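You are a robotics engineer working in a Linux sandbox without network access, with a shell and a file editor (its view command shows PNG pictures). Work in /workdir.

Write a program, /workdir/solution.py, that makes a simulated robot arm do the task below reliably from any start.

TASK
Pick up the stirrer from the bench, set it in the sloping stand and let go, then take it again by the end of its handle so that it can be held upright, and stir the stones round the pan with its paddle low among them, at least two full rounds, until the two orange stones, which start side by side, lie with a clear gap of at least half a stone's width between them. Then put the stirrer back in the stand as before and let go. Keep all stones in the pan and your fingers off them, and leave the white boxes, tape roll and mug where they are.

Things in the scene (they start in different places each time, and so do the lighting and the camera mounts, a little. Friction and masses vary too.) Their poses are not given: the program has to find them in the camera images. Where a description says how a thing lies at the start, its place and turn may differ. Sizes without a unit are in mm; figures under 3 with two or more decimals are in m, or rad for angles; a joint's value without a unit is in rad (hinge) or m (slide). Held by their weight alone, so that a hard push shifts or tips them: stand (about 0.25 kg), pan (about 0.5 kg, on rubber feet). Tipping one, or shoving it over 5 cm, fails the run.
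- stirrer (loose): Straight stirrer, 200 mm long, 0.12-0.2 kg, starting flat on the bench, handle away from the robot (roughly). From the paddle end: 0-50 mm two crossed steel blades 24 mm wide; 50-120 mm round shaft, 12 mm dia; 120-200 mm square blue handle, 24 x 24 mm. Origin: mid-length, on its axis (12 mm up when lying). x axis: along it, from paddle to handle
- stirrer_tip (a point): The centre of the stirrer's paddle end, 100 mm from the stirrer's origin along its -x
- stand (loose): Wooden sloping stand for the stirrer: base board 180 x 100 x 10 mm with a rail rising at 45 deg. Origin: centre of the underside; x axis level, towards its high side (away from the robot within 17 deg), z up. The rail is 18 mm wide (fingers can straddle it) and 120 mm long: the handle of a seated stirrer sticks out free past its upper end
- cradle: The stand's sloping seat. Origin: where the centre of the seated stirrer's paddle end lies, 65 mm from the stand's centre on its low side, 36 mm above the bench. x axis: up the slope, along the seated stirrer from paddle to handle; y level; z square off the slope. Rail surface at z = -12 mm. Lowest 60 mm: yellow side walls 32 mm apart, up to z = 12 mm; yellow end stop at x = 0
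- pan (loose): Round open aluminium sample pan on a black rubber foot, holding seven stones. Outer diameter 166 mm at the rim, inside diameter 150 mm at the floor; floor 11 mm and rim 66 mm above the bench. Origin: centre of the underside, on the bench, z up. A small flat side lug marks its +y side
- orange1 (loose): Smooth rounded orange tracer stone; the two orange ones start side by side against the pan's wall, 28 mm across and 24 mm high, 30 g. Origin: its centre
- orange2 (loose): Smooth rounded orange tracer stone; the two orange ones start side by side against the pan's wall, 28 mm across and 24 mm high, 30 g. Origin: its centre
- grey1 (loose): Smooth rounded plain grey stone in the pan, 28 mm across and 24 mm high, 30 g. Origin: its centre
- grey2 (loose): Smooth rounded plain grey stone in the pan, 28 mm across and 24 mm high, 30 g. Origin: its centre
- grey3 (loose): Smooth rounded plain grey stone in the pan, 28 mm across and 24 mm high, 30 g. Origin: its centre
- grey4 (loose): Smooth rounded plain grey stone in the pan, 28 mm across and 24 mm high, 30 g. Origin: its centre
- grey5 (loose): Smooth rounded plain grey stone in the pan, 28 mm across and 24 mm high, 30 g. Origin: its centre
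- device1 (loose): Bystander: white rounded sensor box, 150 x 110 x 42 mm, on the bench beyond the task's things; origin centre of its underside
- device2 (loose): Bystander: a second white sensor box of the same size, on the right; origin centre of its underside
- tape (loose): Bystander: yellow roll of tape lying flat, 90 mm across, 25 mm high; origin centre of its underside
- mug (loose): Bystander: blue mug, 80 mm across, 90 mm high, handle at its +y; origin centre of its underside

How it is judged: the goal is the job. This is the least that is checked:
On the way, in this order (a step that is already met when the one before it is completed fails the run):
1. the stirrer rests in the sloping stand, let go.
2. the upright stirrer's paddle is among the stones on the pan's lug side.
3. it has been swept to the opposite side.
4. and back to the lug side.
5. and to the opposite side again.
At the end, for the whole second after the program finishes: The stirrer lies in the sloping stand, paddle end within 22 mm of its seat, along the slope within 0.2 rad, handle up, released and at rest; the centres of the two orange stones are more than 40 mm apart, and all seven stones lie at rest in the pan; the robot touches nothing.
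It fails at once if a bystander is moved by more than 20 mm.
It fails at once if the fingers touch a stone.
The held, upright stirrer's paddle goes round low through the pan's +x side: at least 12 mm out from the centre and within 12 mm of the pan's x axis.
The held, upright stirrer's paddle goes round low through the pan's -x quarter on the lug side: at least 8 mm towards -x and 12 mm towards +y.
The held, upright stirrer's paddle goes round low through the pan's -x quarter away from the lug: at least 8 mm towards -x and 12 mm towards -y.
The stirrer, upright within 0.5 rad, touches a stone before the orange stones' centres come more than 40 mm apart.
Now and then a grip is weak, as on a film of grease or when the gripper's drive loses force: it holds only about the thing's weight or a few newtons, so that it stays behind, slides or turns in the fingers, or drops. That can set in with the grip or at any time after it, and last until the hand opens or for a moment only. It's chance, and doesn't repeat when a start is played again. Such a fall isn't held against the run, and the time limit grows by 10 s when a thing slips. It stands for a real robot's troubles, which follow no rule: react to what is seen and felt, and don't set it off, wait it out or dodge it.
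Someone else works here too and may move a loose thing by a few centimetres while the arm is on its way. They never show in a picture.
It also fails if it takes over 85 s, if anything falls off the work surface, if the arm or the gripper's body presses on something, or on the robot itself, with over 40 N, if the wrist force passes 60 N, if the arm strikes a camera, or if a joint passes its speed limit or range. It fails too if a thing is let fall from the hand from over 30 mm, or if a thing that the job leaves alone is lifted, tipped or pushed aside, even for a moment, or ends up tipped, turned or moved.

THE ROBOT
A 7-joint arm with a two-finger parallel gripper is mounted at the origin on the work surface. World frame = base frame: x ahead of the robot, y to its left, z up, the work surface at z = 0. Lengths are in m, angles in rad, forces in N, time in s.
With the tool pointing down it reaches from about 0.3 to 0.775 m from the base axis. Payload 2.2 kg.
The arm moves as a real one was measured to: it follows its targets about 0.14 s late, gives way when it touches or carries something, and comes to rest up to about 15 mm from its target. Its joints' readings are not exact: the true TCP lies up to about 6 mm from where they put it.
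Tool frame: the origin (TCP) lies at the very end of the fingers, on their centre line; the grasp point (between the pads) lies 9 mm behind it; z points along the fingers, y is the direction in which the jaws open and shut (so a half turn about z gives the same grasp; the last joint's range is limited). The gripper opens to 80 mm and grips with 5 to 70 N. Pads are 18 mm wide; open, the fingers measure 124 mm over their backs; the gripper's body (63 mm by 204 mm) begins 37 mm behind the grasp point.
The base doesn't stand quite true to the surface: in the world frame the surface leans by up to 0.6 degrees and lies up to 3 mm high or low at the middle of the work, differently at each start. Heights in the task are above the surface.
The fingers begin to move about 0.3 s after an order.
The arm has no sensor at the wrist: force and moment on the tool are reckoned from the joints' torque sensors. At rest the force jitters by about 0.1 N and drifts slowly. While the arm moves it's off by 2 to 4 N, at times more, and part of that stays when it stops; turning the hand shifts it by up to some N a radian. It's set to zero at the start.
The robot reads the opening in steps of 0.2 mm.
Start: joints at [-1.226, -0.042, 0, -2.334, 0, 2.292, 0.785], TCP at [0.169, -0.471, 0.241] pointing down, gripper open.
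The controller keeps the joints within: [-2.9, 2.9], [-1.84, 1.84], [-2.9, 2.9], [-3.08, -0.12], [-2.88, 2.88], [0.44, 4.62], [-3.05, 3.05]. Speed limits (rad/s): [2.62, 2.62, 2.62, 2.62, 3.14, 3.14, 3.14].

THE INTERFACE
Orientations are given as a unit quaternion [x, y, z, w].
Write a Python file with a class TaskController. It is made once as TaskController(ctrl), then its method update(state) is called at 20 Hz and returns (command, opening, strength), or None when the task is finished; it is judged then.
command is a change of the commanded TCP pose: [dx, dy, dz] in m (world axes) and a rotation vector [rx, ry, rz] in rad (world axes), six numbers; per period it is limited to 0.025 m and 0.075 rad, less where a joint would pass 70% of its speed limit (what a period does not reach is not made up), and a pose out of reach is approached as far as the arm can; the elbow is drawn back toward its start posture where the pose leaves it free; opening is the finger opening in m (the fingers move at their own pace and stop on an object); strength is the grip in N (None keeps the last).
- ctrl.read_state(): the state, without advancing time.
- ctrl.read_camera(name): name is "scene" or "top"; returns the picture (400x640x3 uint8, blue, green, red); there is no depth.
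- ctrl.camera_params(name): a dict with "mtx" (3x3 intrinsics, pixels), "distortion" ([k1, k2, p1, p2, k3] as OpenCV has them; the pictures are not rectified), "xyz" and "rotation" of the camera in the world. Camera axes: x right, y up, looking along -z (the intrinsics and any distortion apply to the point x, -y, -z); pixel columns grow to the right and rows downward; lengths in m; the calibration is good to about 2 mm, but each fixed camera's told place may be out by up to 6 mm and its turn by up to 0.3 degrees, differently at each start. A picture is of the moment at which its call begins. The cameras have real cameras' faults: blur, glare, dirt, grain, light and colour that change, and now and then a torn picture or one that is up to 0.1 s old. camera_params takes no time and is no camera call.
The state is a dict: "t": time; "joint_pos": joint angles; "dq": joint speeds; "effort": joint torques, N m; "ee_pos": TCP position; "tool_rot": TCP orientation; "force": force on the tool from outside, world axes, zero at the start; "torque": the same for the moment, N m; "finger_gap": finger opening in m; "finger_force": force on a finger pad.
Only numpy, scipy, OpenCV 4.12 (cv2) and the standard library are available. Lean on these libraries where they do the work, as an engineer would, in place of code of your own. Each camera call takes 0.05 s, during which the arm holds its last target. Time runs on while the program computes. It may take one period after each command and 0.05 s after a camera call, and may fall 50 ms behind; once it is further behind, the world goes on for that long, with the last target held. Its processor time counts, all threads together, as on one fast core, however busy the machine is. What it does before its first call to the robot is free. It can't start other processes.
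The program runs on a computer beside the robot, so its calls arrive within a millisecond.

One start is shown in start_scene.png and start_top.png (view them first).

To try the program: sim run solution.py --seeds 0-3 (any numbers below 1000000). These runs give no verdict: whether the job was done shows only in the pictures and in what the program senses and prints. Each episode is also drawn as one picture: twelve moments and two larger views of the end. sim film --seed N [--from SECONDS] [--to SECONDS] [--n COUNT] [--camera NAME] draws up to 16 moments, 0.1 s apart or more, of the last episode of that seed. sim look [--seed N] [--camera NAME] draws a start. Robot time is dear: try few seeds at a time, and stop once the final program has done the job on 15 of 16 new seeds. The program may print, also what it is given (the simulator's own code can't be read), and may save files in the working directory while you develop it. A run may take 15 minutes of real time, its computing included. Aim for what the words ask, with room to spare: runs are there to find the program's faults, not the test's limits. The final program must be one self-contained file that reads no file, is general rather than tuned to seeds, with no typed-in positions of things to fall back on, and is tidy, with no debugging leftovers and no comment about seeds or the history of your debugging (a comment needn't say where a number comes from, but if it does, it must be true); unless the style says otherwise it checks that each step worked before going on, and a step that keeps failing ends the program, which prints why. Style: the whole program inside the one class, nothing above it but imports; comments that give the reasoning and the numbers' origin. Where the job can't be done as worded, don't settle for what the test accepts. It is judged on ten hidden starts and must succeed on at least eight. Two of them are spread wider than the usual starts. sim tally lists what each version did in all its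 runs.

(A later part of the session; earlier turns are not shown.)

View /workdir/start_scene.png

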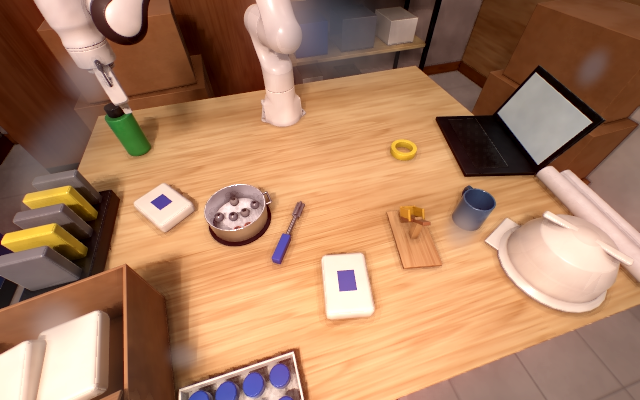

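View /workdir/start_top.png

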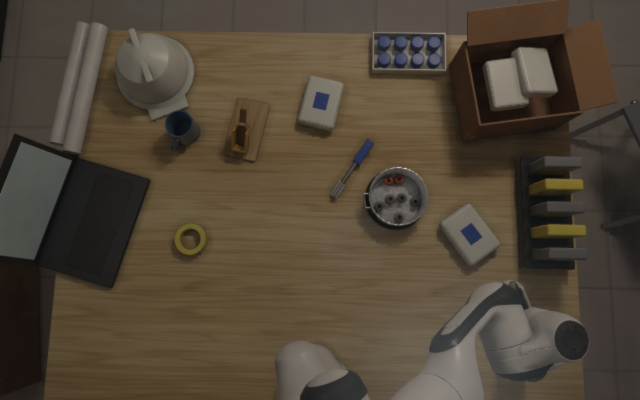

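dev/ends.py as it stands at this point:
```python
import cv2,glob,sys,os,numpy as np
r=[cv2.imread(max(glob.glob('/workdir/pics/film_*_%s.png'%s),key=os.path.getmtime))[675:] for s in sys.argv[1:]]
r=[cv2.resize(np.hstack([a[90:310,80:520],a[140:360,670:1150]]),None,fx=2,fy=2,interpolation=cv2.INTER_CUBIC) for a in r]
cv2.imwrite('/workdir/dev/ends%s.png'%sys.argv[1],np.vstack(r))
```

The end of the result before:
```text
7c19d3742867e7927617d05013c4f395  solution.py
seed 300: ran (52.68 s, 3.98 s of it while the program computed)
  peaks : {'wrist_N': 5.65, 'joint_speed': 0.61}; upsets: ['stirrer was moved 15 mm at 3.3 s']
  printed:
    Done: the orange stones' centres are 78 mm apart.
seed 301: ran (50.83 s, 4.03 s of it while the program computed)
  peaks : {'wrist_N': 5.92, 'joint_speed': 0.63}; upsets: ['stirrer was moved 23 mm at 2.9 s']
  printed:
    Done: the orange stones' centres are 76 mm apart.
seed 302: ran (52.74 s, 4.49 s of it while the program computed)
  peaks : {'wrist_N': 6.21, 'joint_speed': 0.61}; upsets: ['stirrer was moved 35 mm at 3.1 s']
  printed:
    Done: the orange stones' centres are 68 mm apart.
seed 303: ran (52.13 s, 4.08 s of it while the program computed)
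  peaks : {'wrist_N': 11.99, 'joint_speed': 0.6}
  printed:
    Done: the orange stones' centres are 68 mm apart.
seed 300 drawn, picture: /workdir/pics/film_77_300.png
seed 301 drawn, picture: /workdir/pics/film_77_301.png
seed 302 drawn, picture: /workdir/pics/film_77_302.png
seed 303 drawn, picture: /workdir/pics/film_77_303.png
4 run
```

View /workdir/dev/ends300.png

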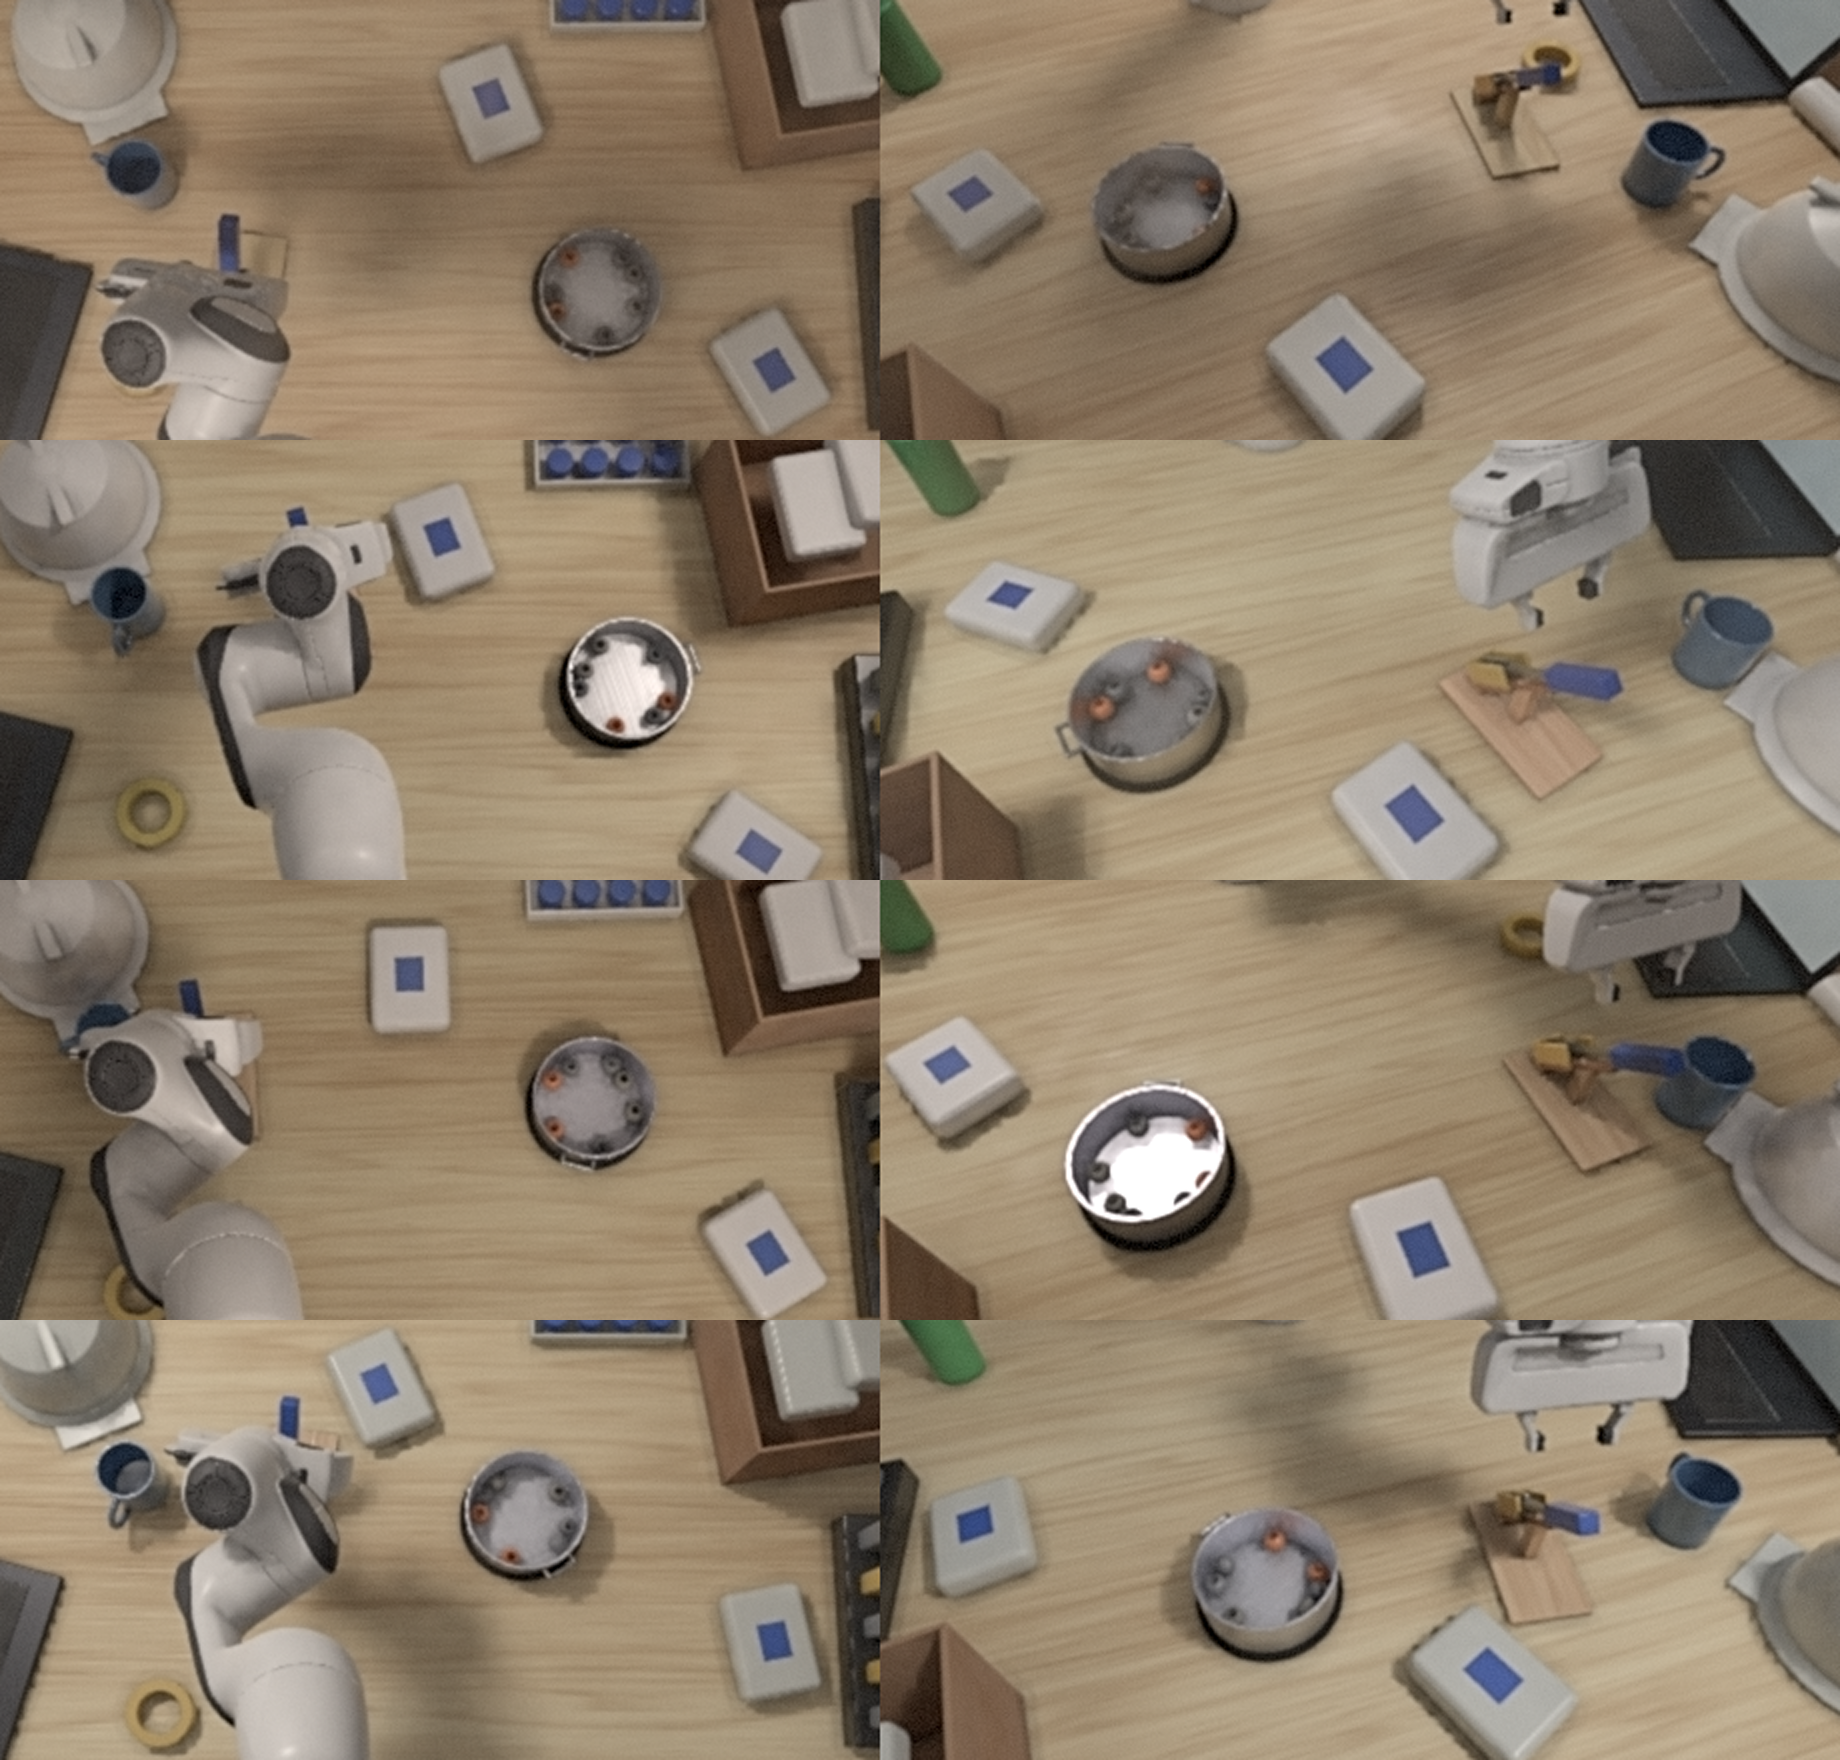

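```bash
cd /workdir; sim run solution.py --seeds 304-307 | sed 's/(forces smoothed[^)]*)//' | tee dev/g2.txt; python3 dev/ends.py 304 305 306 307
```

View /workdir/dev/ends304.png

```text
seed 304: ran (50.75 s, 4.1 s of it while the program computed)
  peaks : {'wrist_N': 8.66, 'joint_speed': 0.5}
  printed:
    Done: the orange stones' centres are 82 mm apart.
seed 305: ran (60.76 s, 5.51 s of it while the program computed)
  peaks : {'wrist_N': 7.95, 'joint_speed': 0.63}; upsets: ['stirrer was moved 32 mm at 2.7 s']
  printed:
    50.5 s: the paddle did not come down in the cradle; trying again.
    Done: the orange stones' centres are 100 mm apart.
seed 306: ran (57.31 s, 4.06 s of it while the program computed)
  peaks : {'wrist_N': 6.96, 'joint_speed': 0.69}; upsets: ['stirrer was moved 31 mm at 2.8 s']
  printed:
    Done: the orange stones' centres are 78 mm apart.
seed 307: ran (54.06 s, 3.91 s of it while the program computed)
  peaks : {'wrist_N': 11.79, 'joint_speed': 0.58}
  printed:
    21.2 s: the grip gave way; gripping afresh.
    Done: the orange stones' centres are 81 mm apart.
seed 304 drawn, picture: /workdir/pics/film_81_304.png
seed 305 drawn, picture: /workdir/pics/film_81_305.png
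seed 306 drawn, picture: /workdir/pics/film_81_306.png
seed 307 drawn, picture: /workdir/pics/film_81_307.png
4 run
```

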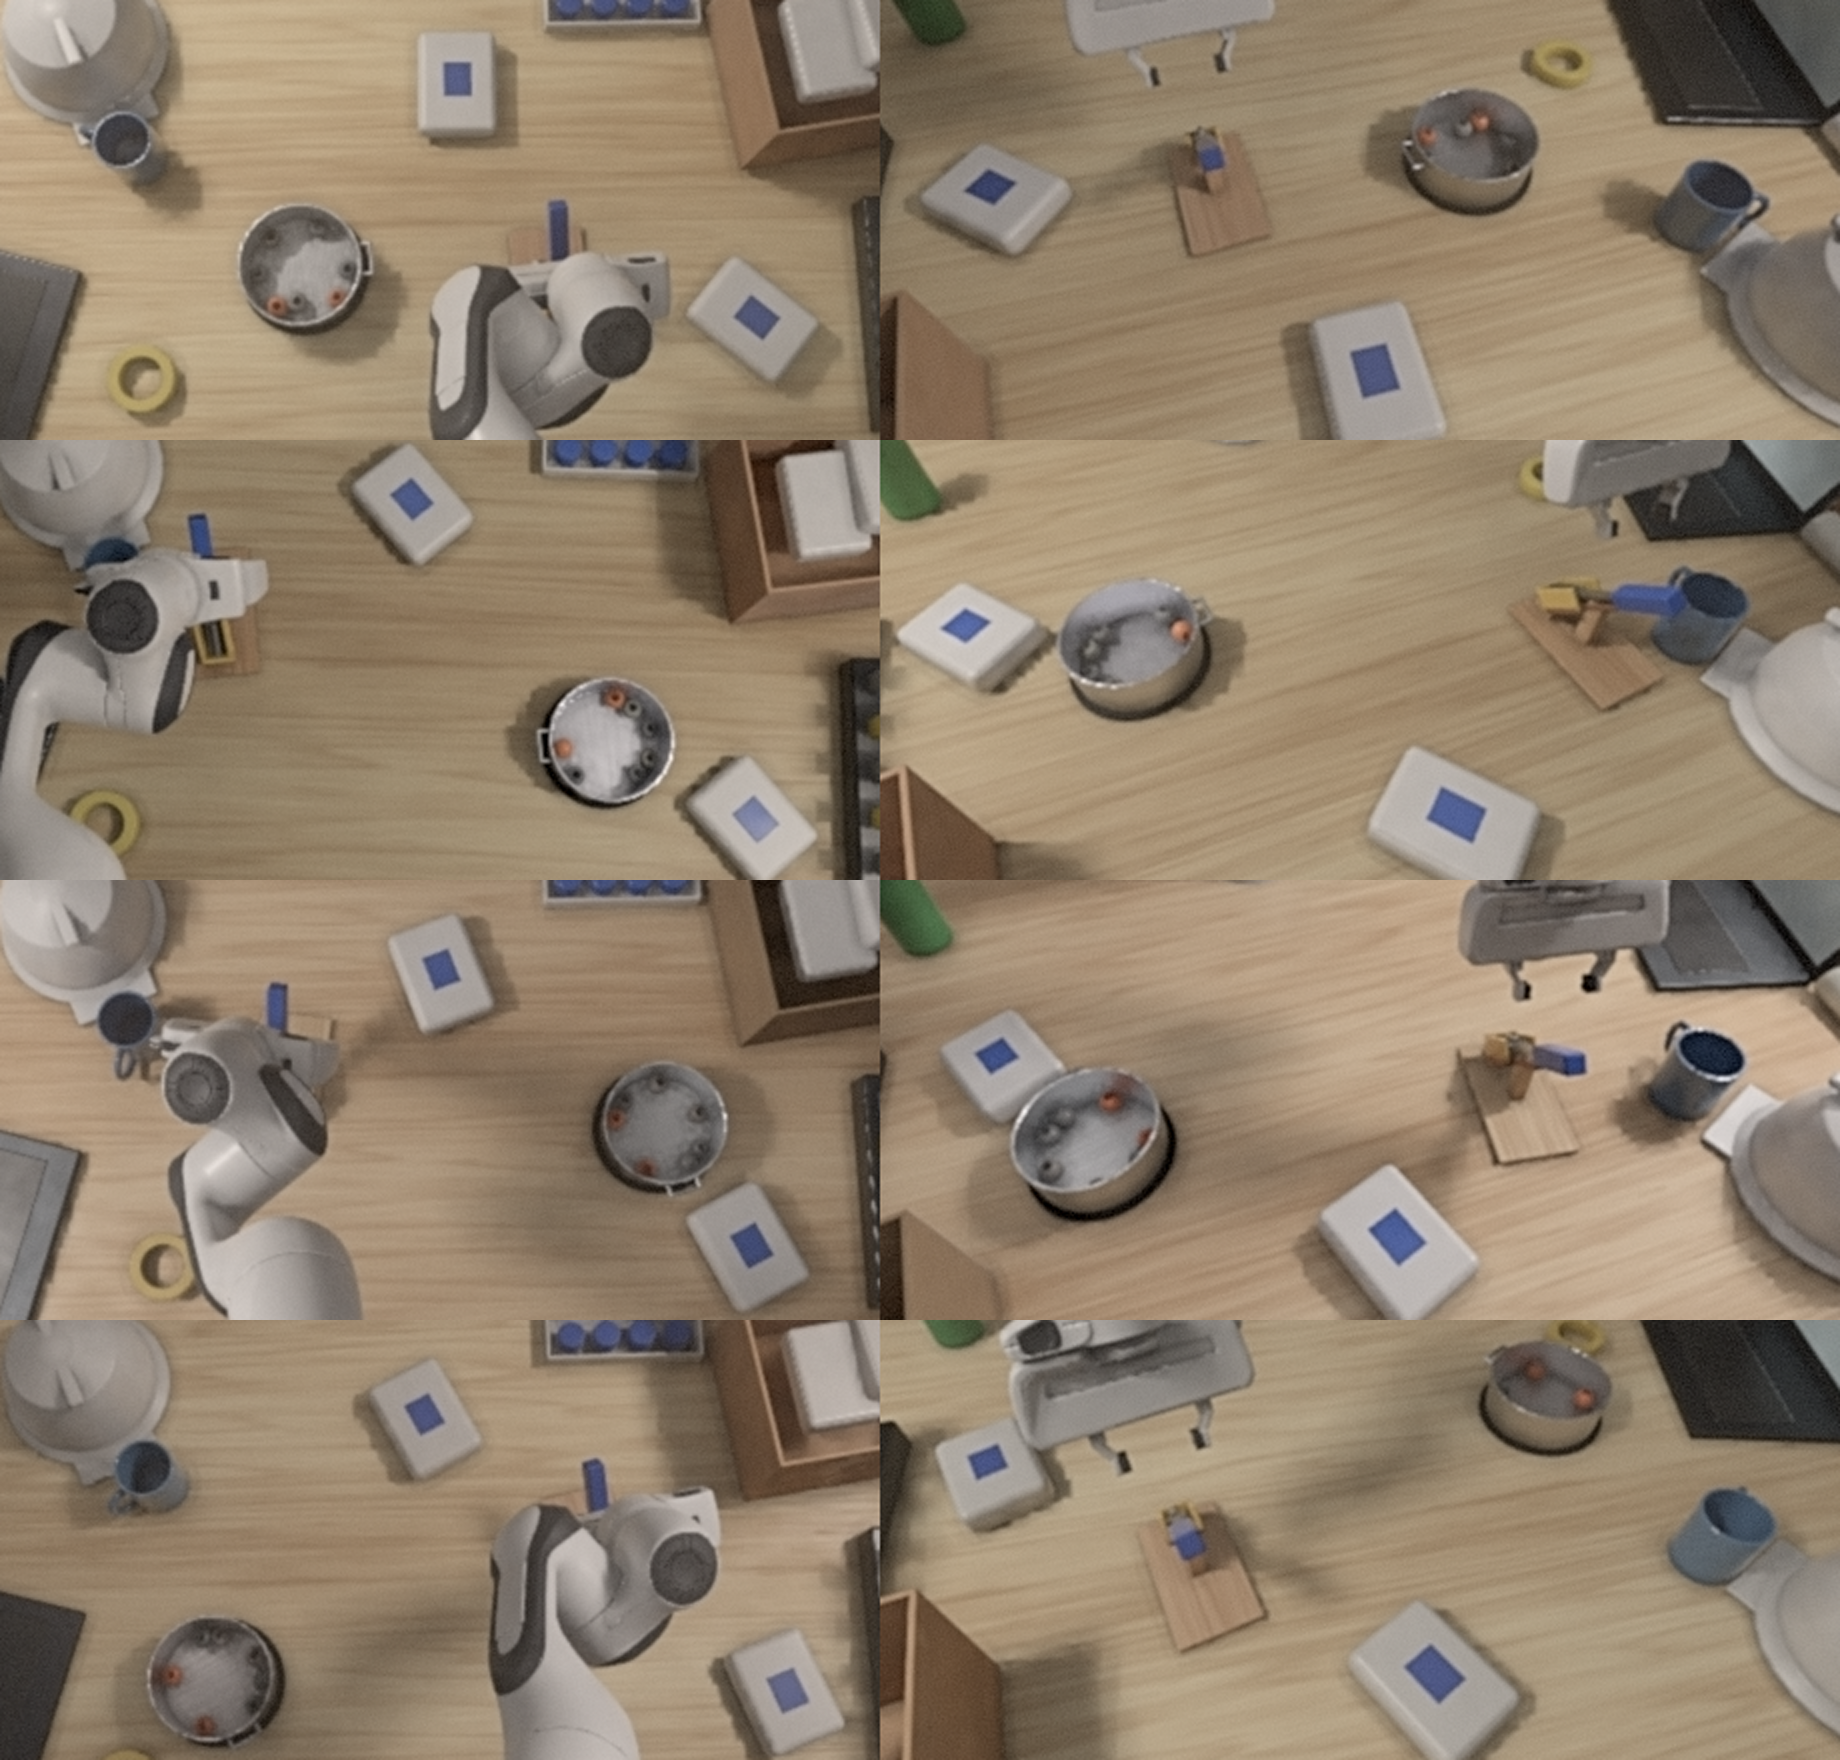

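```bash
cd /workdir; sim run solution.py --seeds 308-311 | sed 's/(forces smoothed[^)]*)//' | tee dev/g3.txt; python3 dev/ends.py 308 309 310 311
```

View /workdir/dev/ends308.png

```text
seed 308: ran (53.75 s, 4.15 s of it while the program computed)
  peaks : {'wrist_N': 4.95, 'joint_speed': 0.56}; upsets: ['stirrer was moved 21 mm at 3.0 s']
  printed:
    8.2 s: the grip gave way; gripping afresh.
    Done: the orange stones' centres are 75 mm apart.
seed 309: ran (52.14 s, 3.99 s of it while the program computed)
  peaks : {'wrist_N': 5.85, 'joint_speed': 0.51}
  printed:
    Done: the orange stones' centres are 78 mm apart.
seed 310: ran (56.12 s, 4.27 s of it while the program computed)
  peaks : {'wrist_N': 10.06, 'joint_speed': 0.55}
  printed:
    Done: the orange stones' centres are 88 mm apart.
seed 311: ran (53.73 s, 3.82 s of it while the program computed)
  peaks : {'wrist_N': 13.13, 'joint_speed': 0.6}
  printed:
    22.1 s: the grip gave way; gripping afresh.
    Done: the orange stones' centres are 71 mm apart.
seed 308 drawn, picture: /workdir/pics/film_85_308.png
seed 309 drawn, picture: /workdir/pics/film_85_309.png
seed 310 drawn, picture: /workdir/pics/film_85_310.png
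seed 311 drawn, picture: /workdir/pics/film_85_311.png
4 run
```

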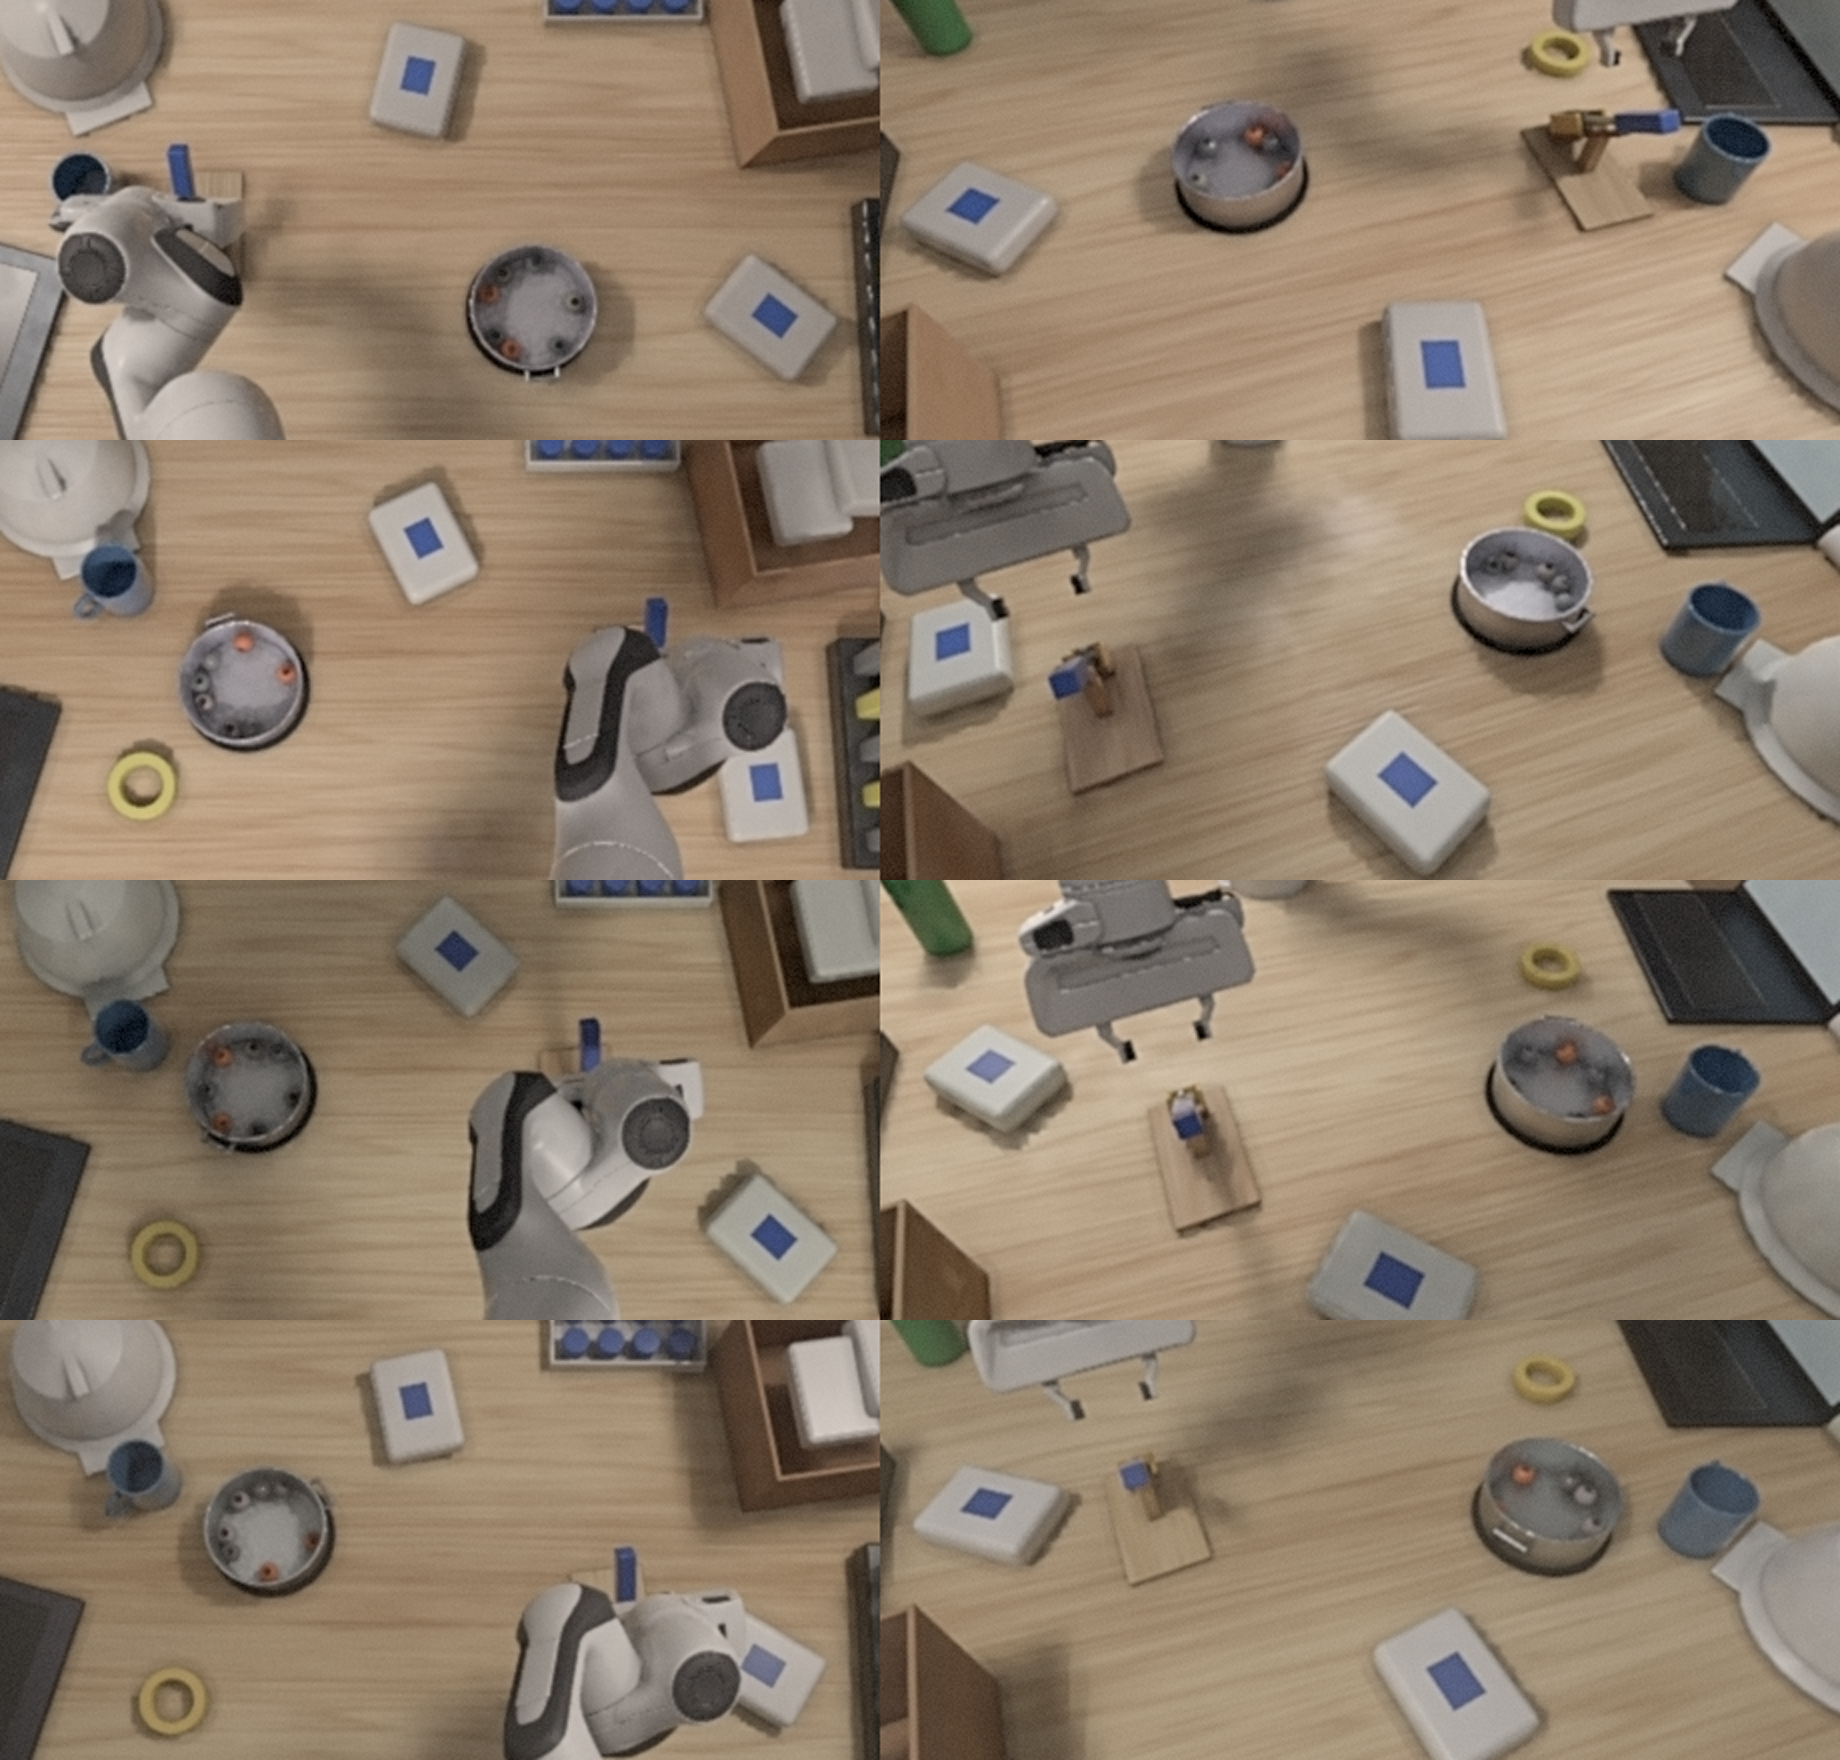

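```bash
cd /workdir; sim run solution.py --seeds 312-315 | sed 's/(forces smoothed[^)]*)//' | tee dev/g4.txt; python3 dev/ends.py 312 313 314 315; md5sum solution.py; sim tally
```

View /workdir/dev/ends312.png

```text
seed 312: ran (67.49 s, 4.64 s of it while the program computed)
  peaks : {'wrist_N': 7.31, 'joint_speed': 0.68}; upsets: ['stirrer was moved 31 mm at 3.0 s']
  printed:
    Done: the orange stones' centres are 92 mm apart.
seed 313: ran (53.6 s, 4.35 s of it while the program computed)
  peaks : {'wrist_N': 7.2, 'joint_speed': 0.59}; upsets: ['stirrer was moved 16 mm at 2.8 s']
  printed:
    8.2 s: the grip gave way; gripping afresh.
    Done: the orange stones' centres are 58 mm apart.
seed 314: ran (70.2 s, 5.35 s of it while the program computed)
  peaks : {'wrist_N': 5.37, 'joint_speed': 0.58}; upsets: ['stirrer was moved 18 mm at 3.0 s']
  printed:
    11.1 s: the grip did not hold the stirrer; trying again.
    46.2 s: the grip gave way; gripping afresh.
    Done: the orange stones' centres are 56 mm apart.
seed 315: ran (52.67 s, 3.92 s of it while the program computed)
  peaks : {'wrist_N': 6.53, 'joint_speed': 0.54}
  printed:
    Done: the orange stones' centres are 87 mm apart.
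seed 312 drawn, picture: /workdir/pics/film_89_312.png
seed 313 drawn, picture: /workdir/pics/film_89_313.png
seed 314 drawn, picture: /workdir/pics/film_89_314.png
seed 315 drawn, picture: /workdir/pics/film_89_315.png
4 run
7c19d3742867e7927617d05013c4f395  solution.py
versions 1-11: 39 runs
version 12, dev/trial_fault13.py: 1 runs, on seeds 13; peak wrist force 6 N, highest fall 61 mm, largest shift of a thing to be left alone 0 mm
version 13, dev/trial_fault11.py: 1 runs, on seeds 11; peak wrist force 14 N, highest fall 2 mm, largest shift of a thing to be left alone 0 mm
version 14, dev/trial_fault14.py: 1 runs, on seeds 14; peak wrist force 6 N, highest fall 101 mm, largest shift of a thing to be left alone 0 mm
version 15, dev/trial_fault12.py: 1 runs, on seeds 12; peak wrist force 8 N, highest fall 108 mm, largest shift of a thing to be left alone 0 mm
version 16, dev/trial_fault11.py: 1 runs, on seeds 11; peak wrist force 6 N, highest fall 3 mm, largest shift of a thing to be left alone 0 mm
version 17, solution.py: 8 runs, on seeds 100-107; peak wrist force 7 N, highest fall 3 mm, largest shift of a thing to be left alone 0 mm
version 18, dev/trial.py: 4 runs, on seeds 101,104-105,107; peak wrist force 7 N, highest fall 4 mm, largest shift of a thing to be left alone 0 mm
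version 19, dev/trial.py: 3 runs, on seeds 101,104-105; peak wrist force 7 N, highest fall 0 mm, largest shift of a thing to be left alone 0 mm
version 20, dev/trial.py: 4 runs, on seeds 108-111; peak wrist force 9 N, highest fall 1 mm, largest shift of a thing to be left alone 0 mm
version 21, solution.py: 8 runs, on seeds 200-207; peak wrist force 8 N, highest fall 1 mm, largest shift of a thing to be left alone 0 mm
version 22, dev/trial.py: 2 runs, on seeds 202,204; peak wrist force 6 N, highest fall 0 mm, largest shift of a thing to be left alone 0 mm
version 23, solution.py as it stands: 16 runs, on seeds 300-315; peak wrist force 13 N, highest fall 1 mm, largest shift of a thing to be left alone 0 mm
```

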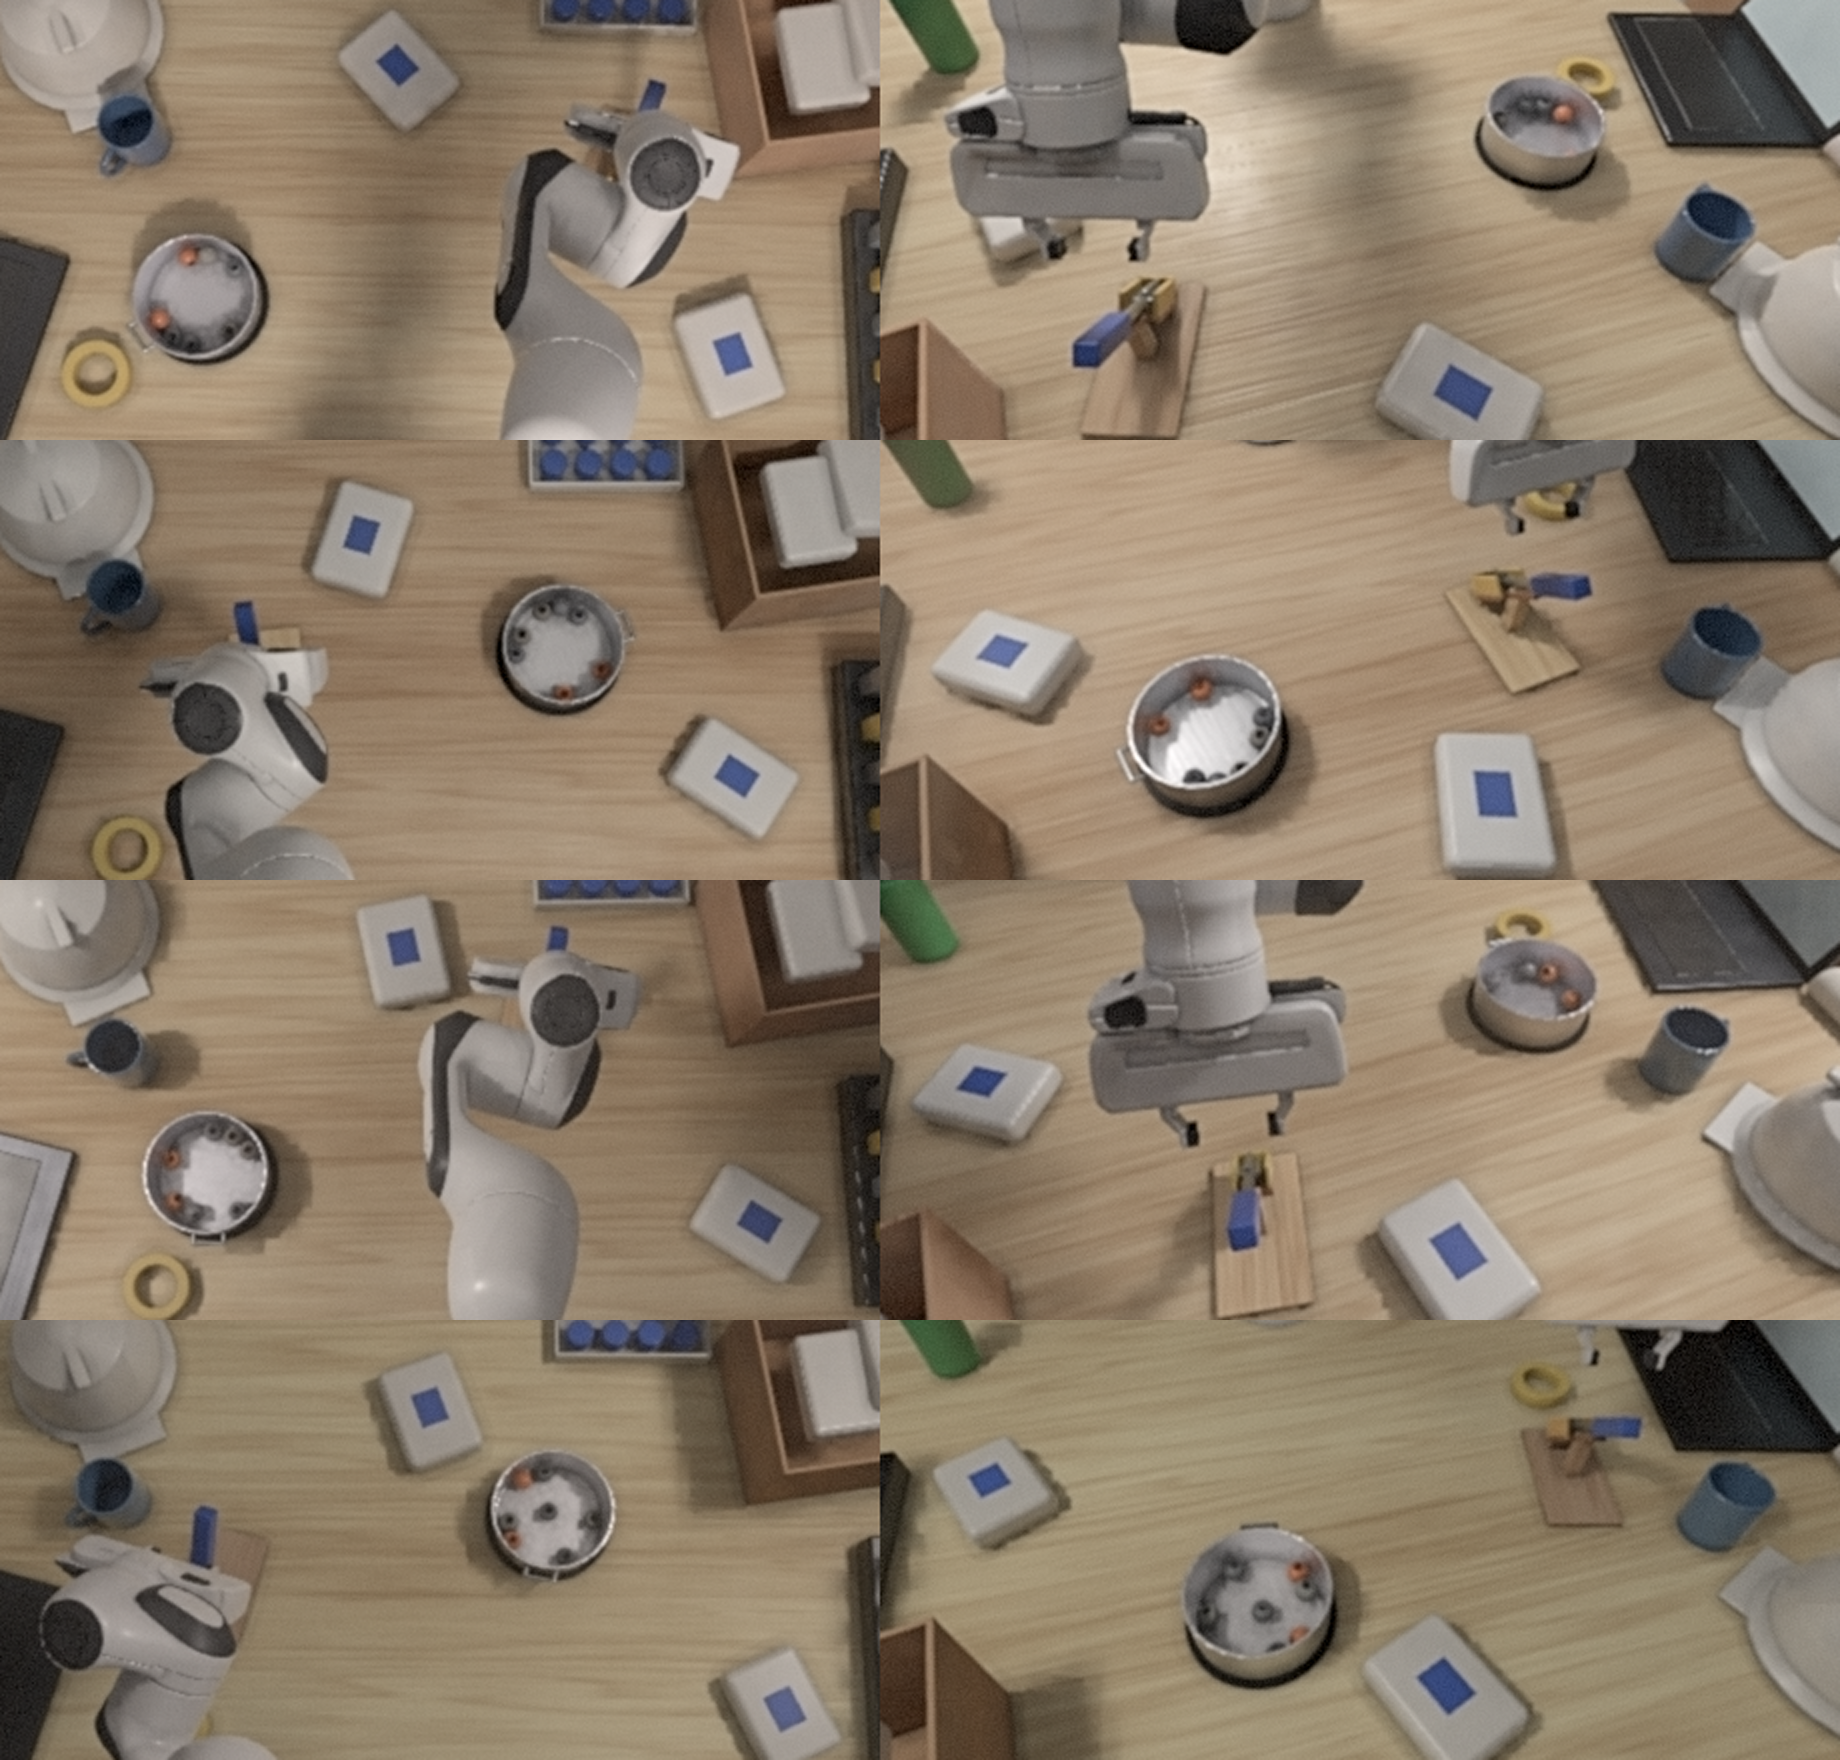

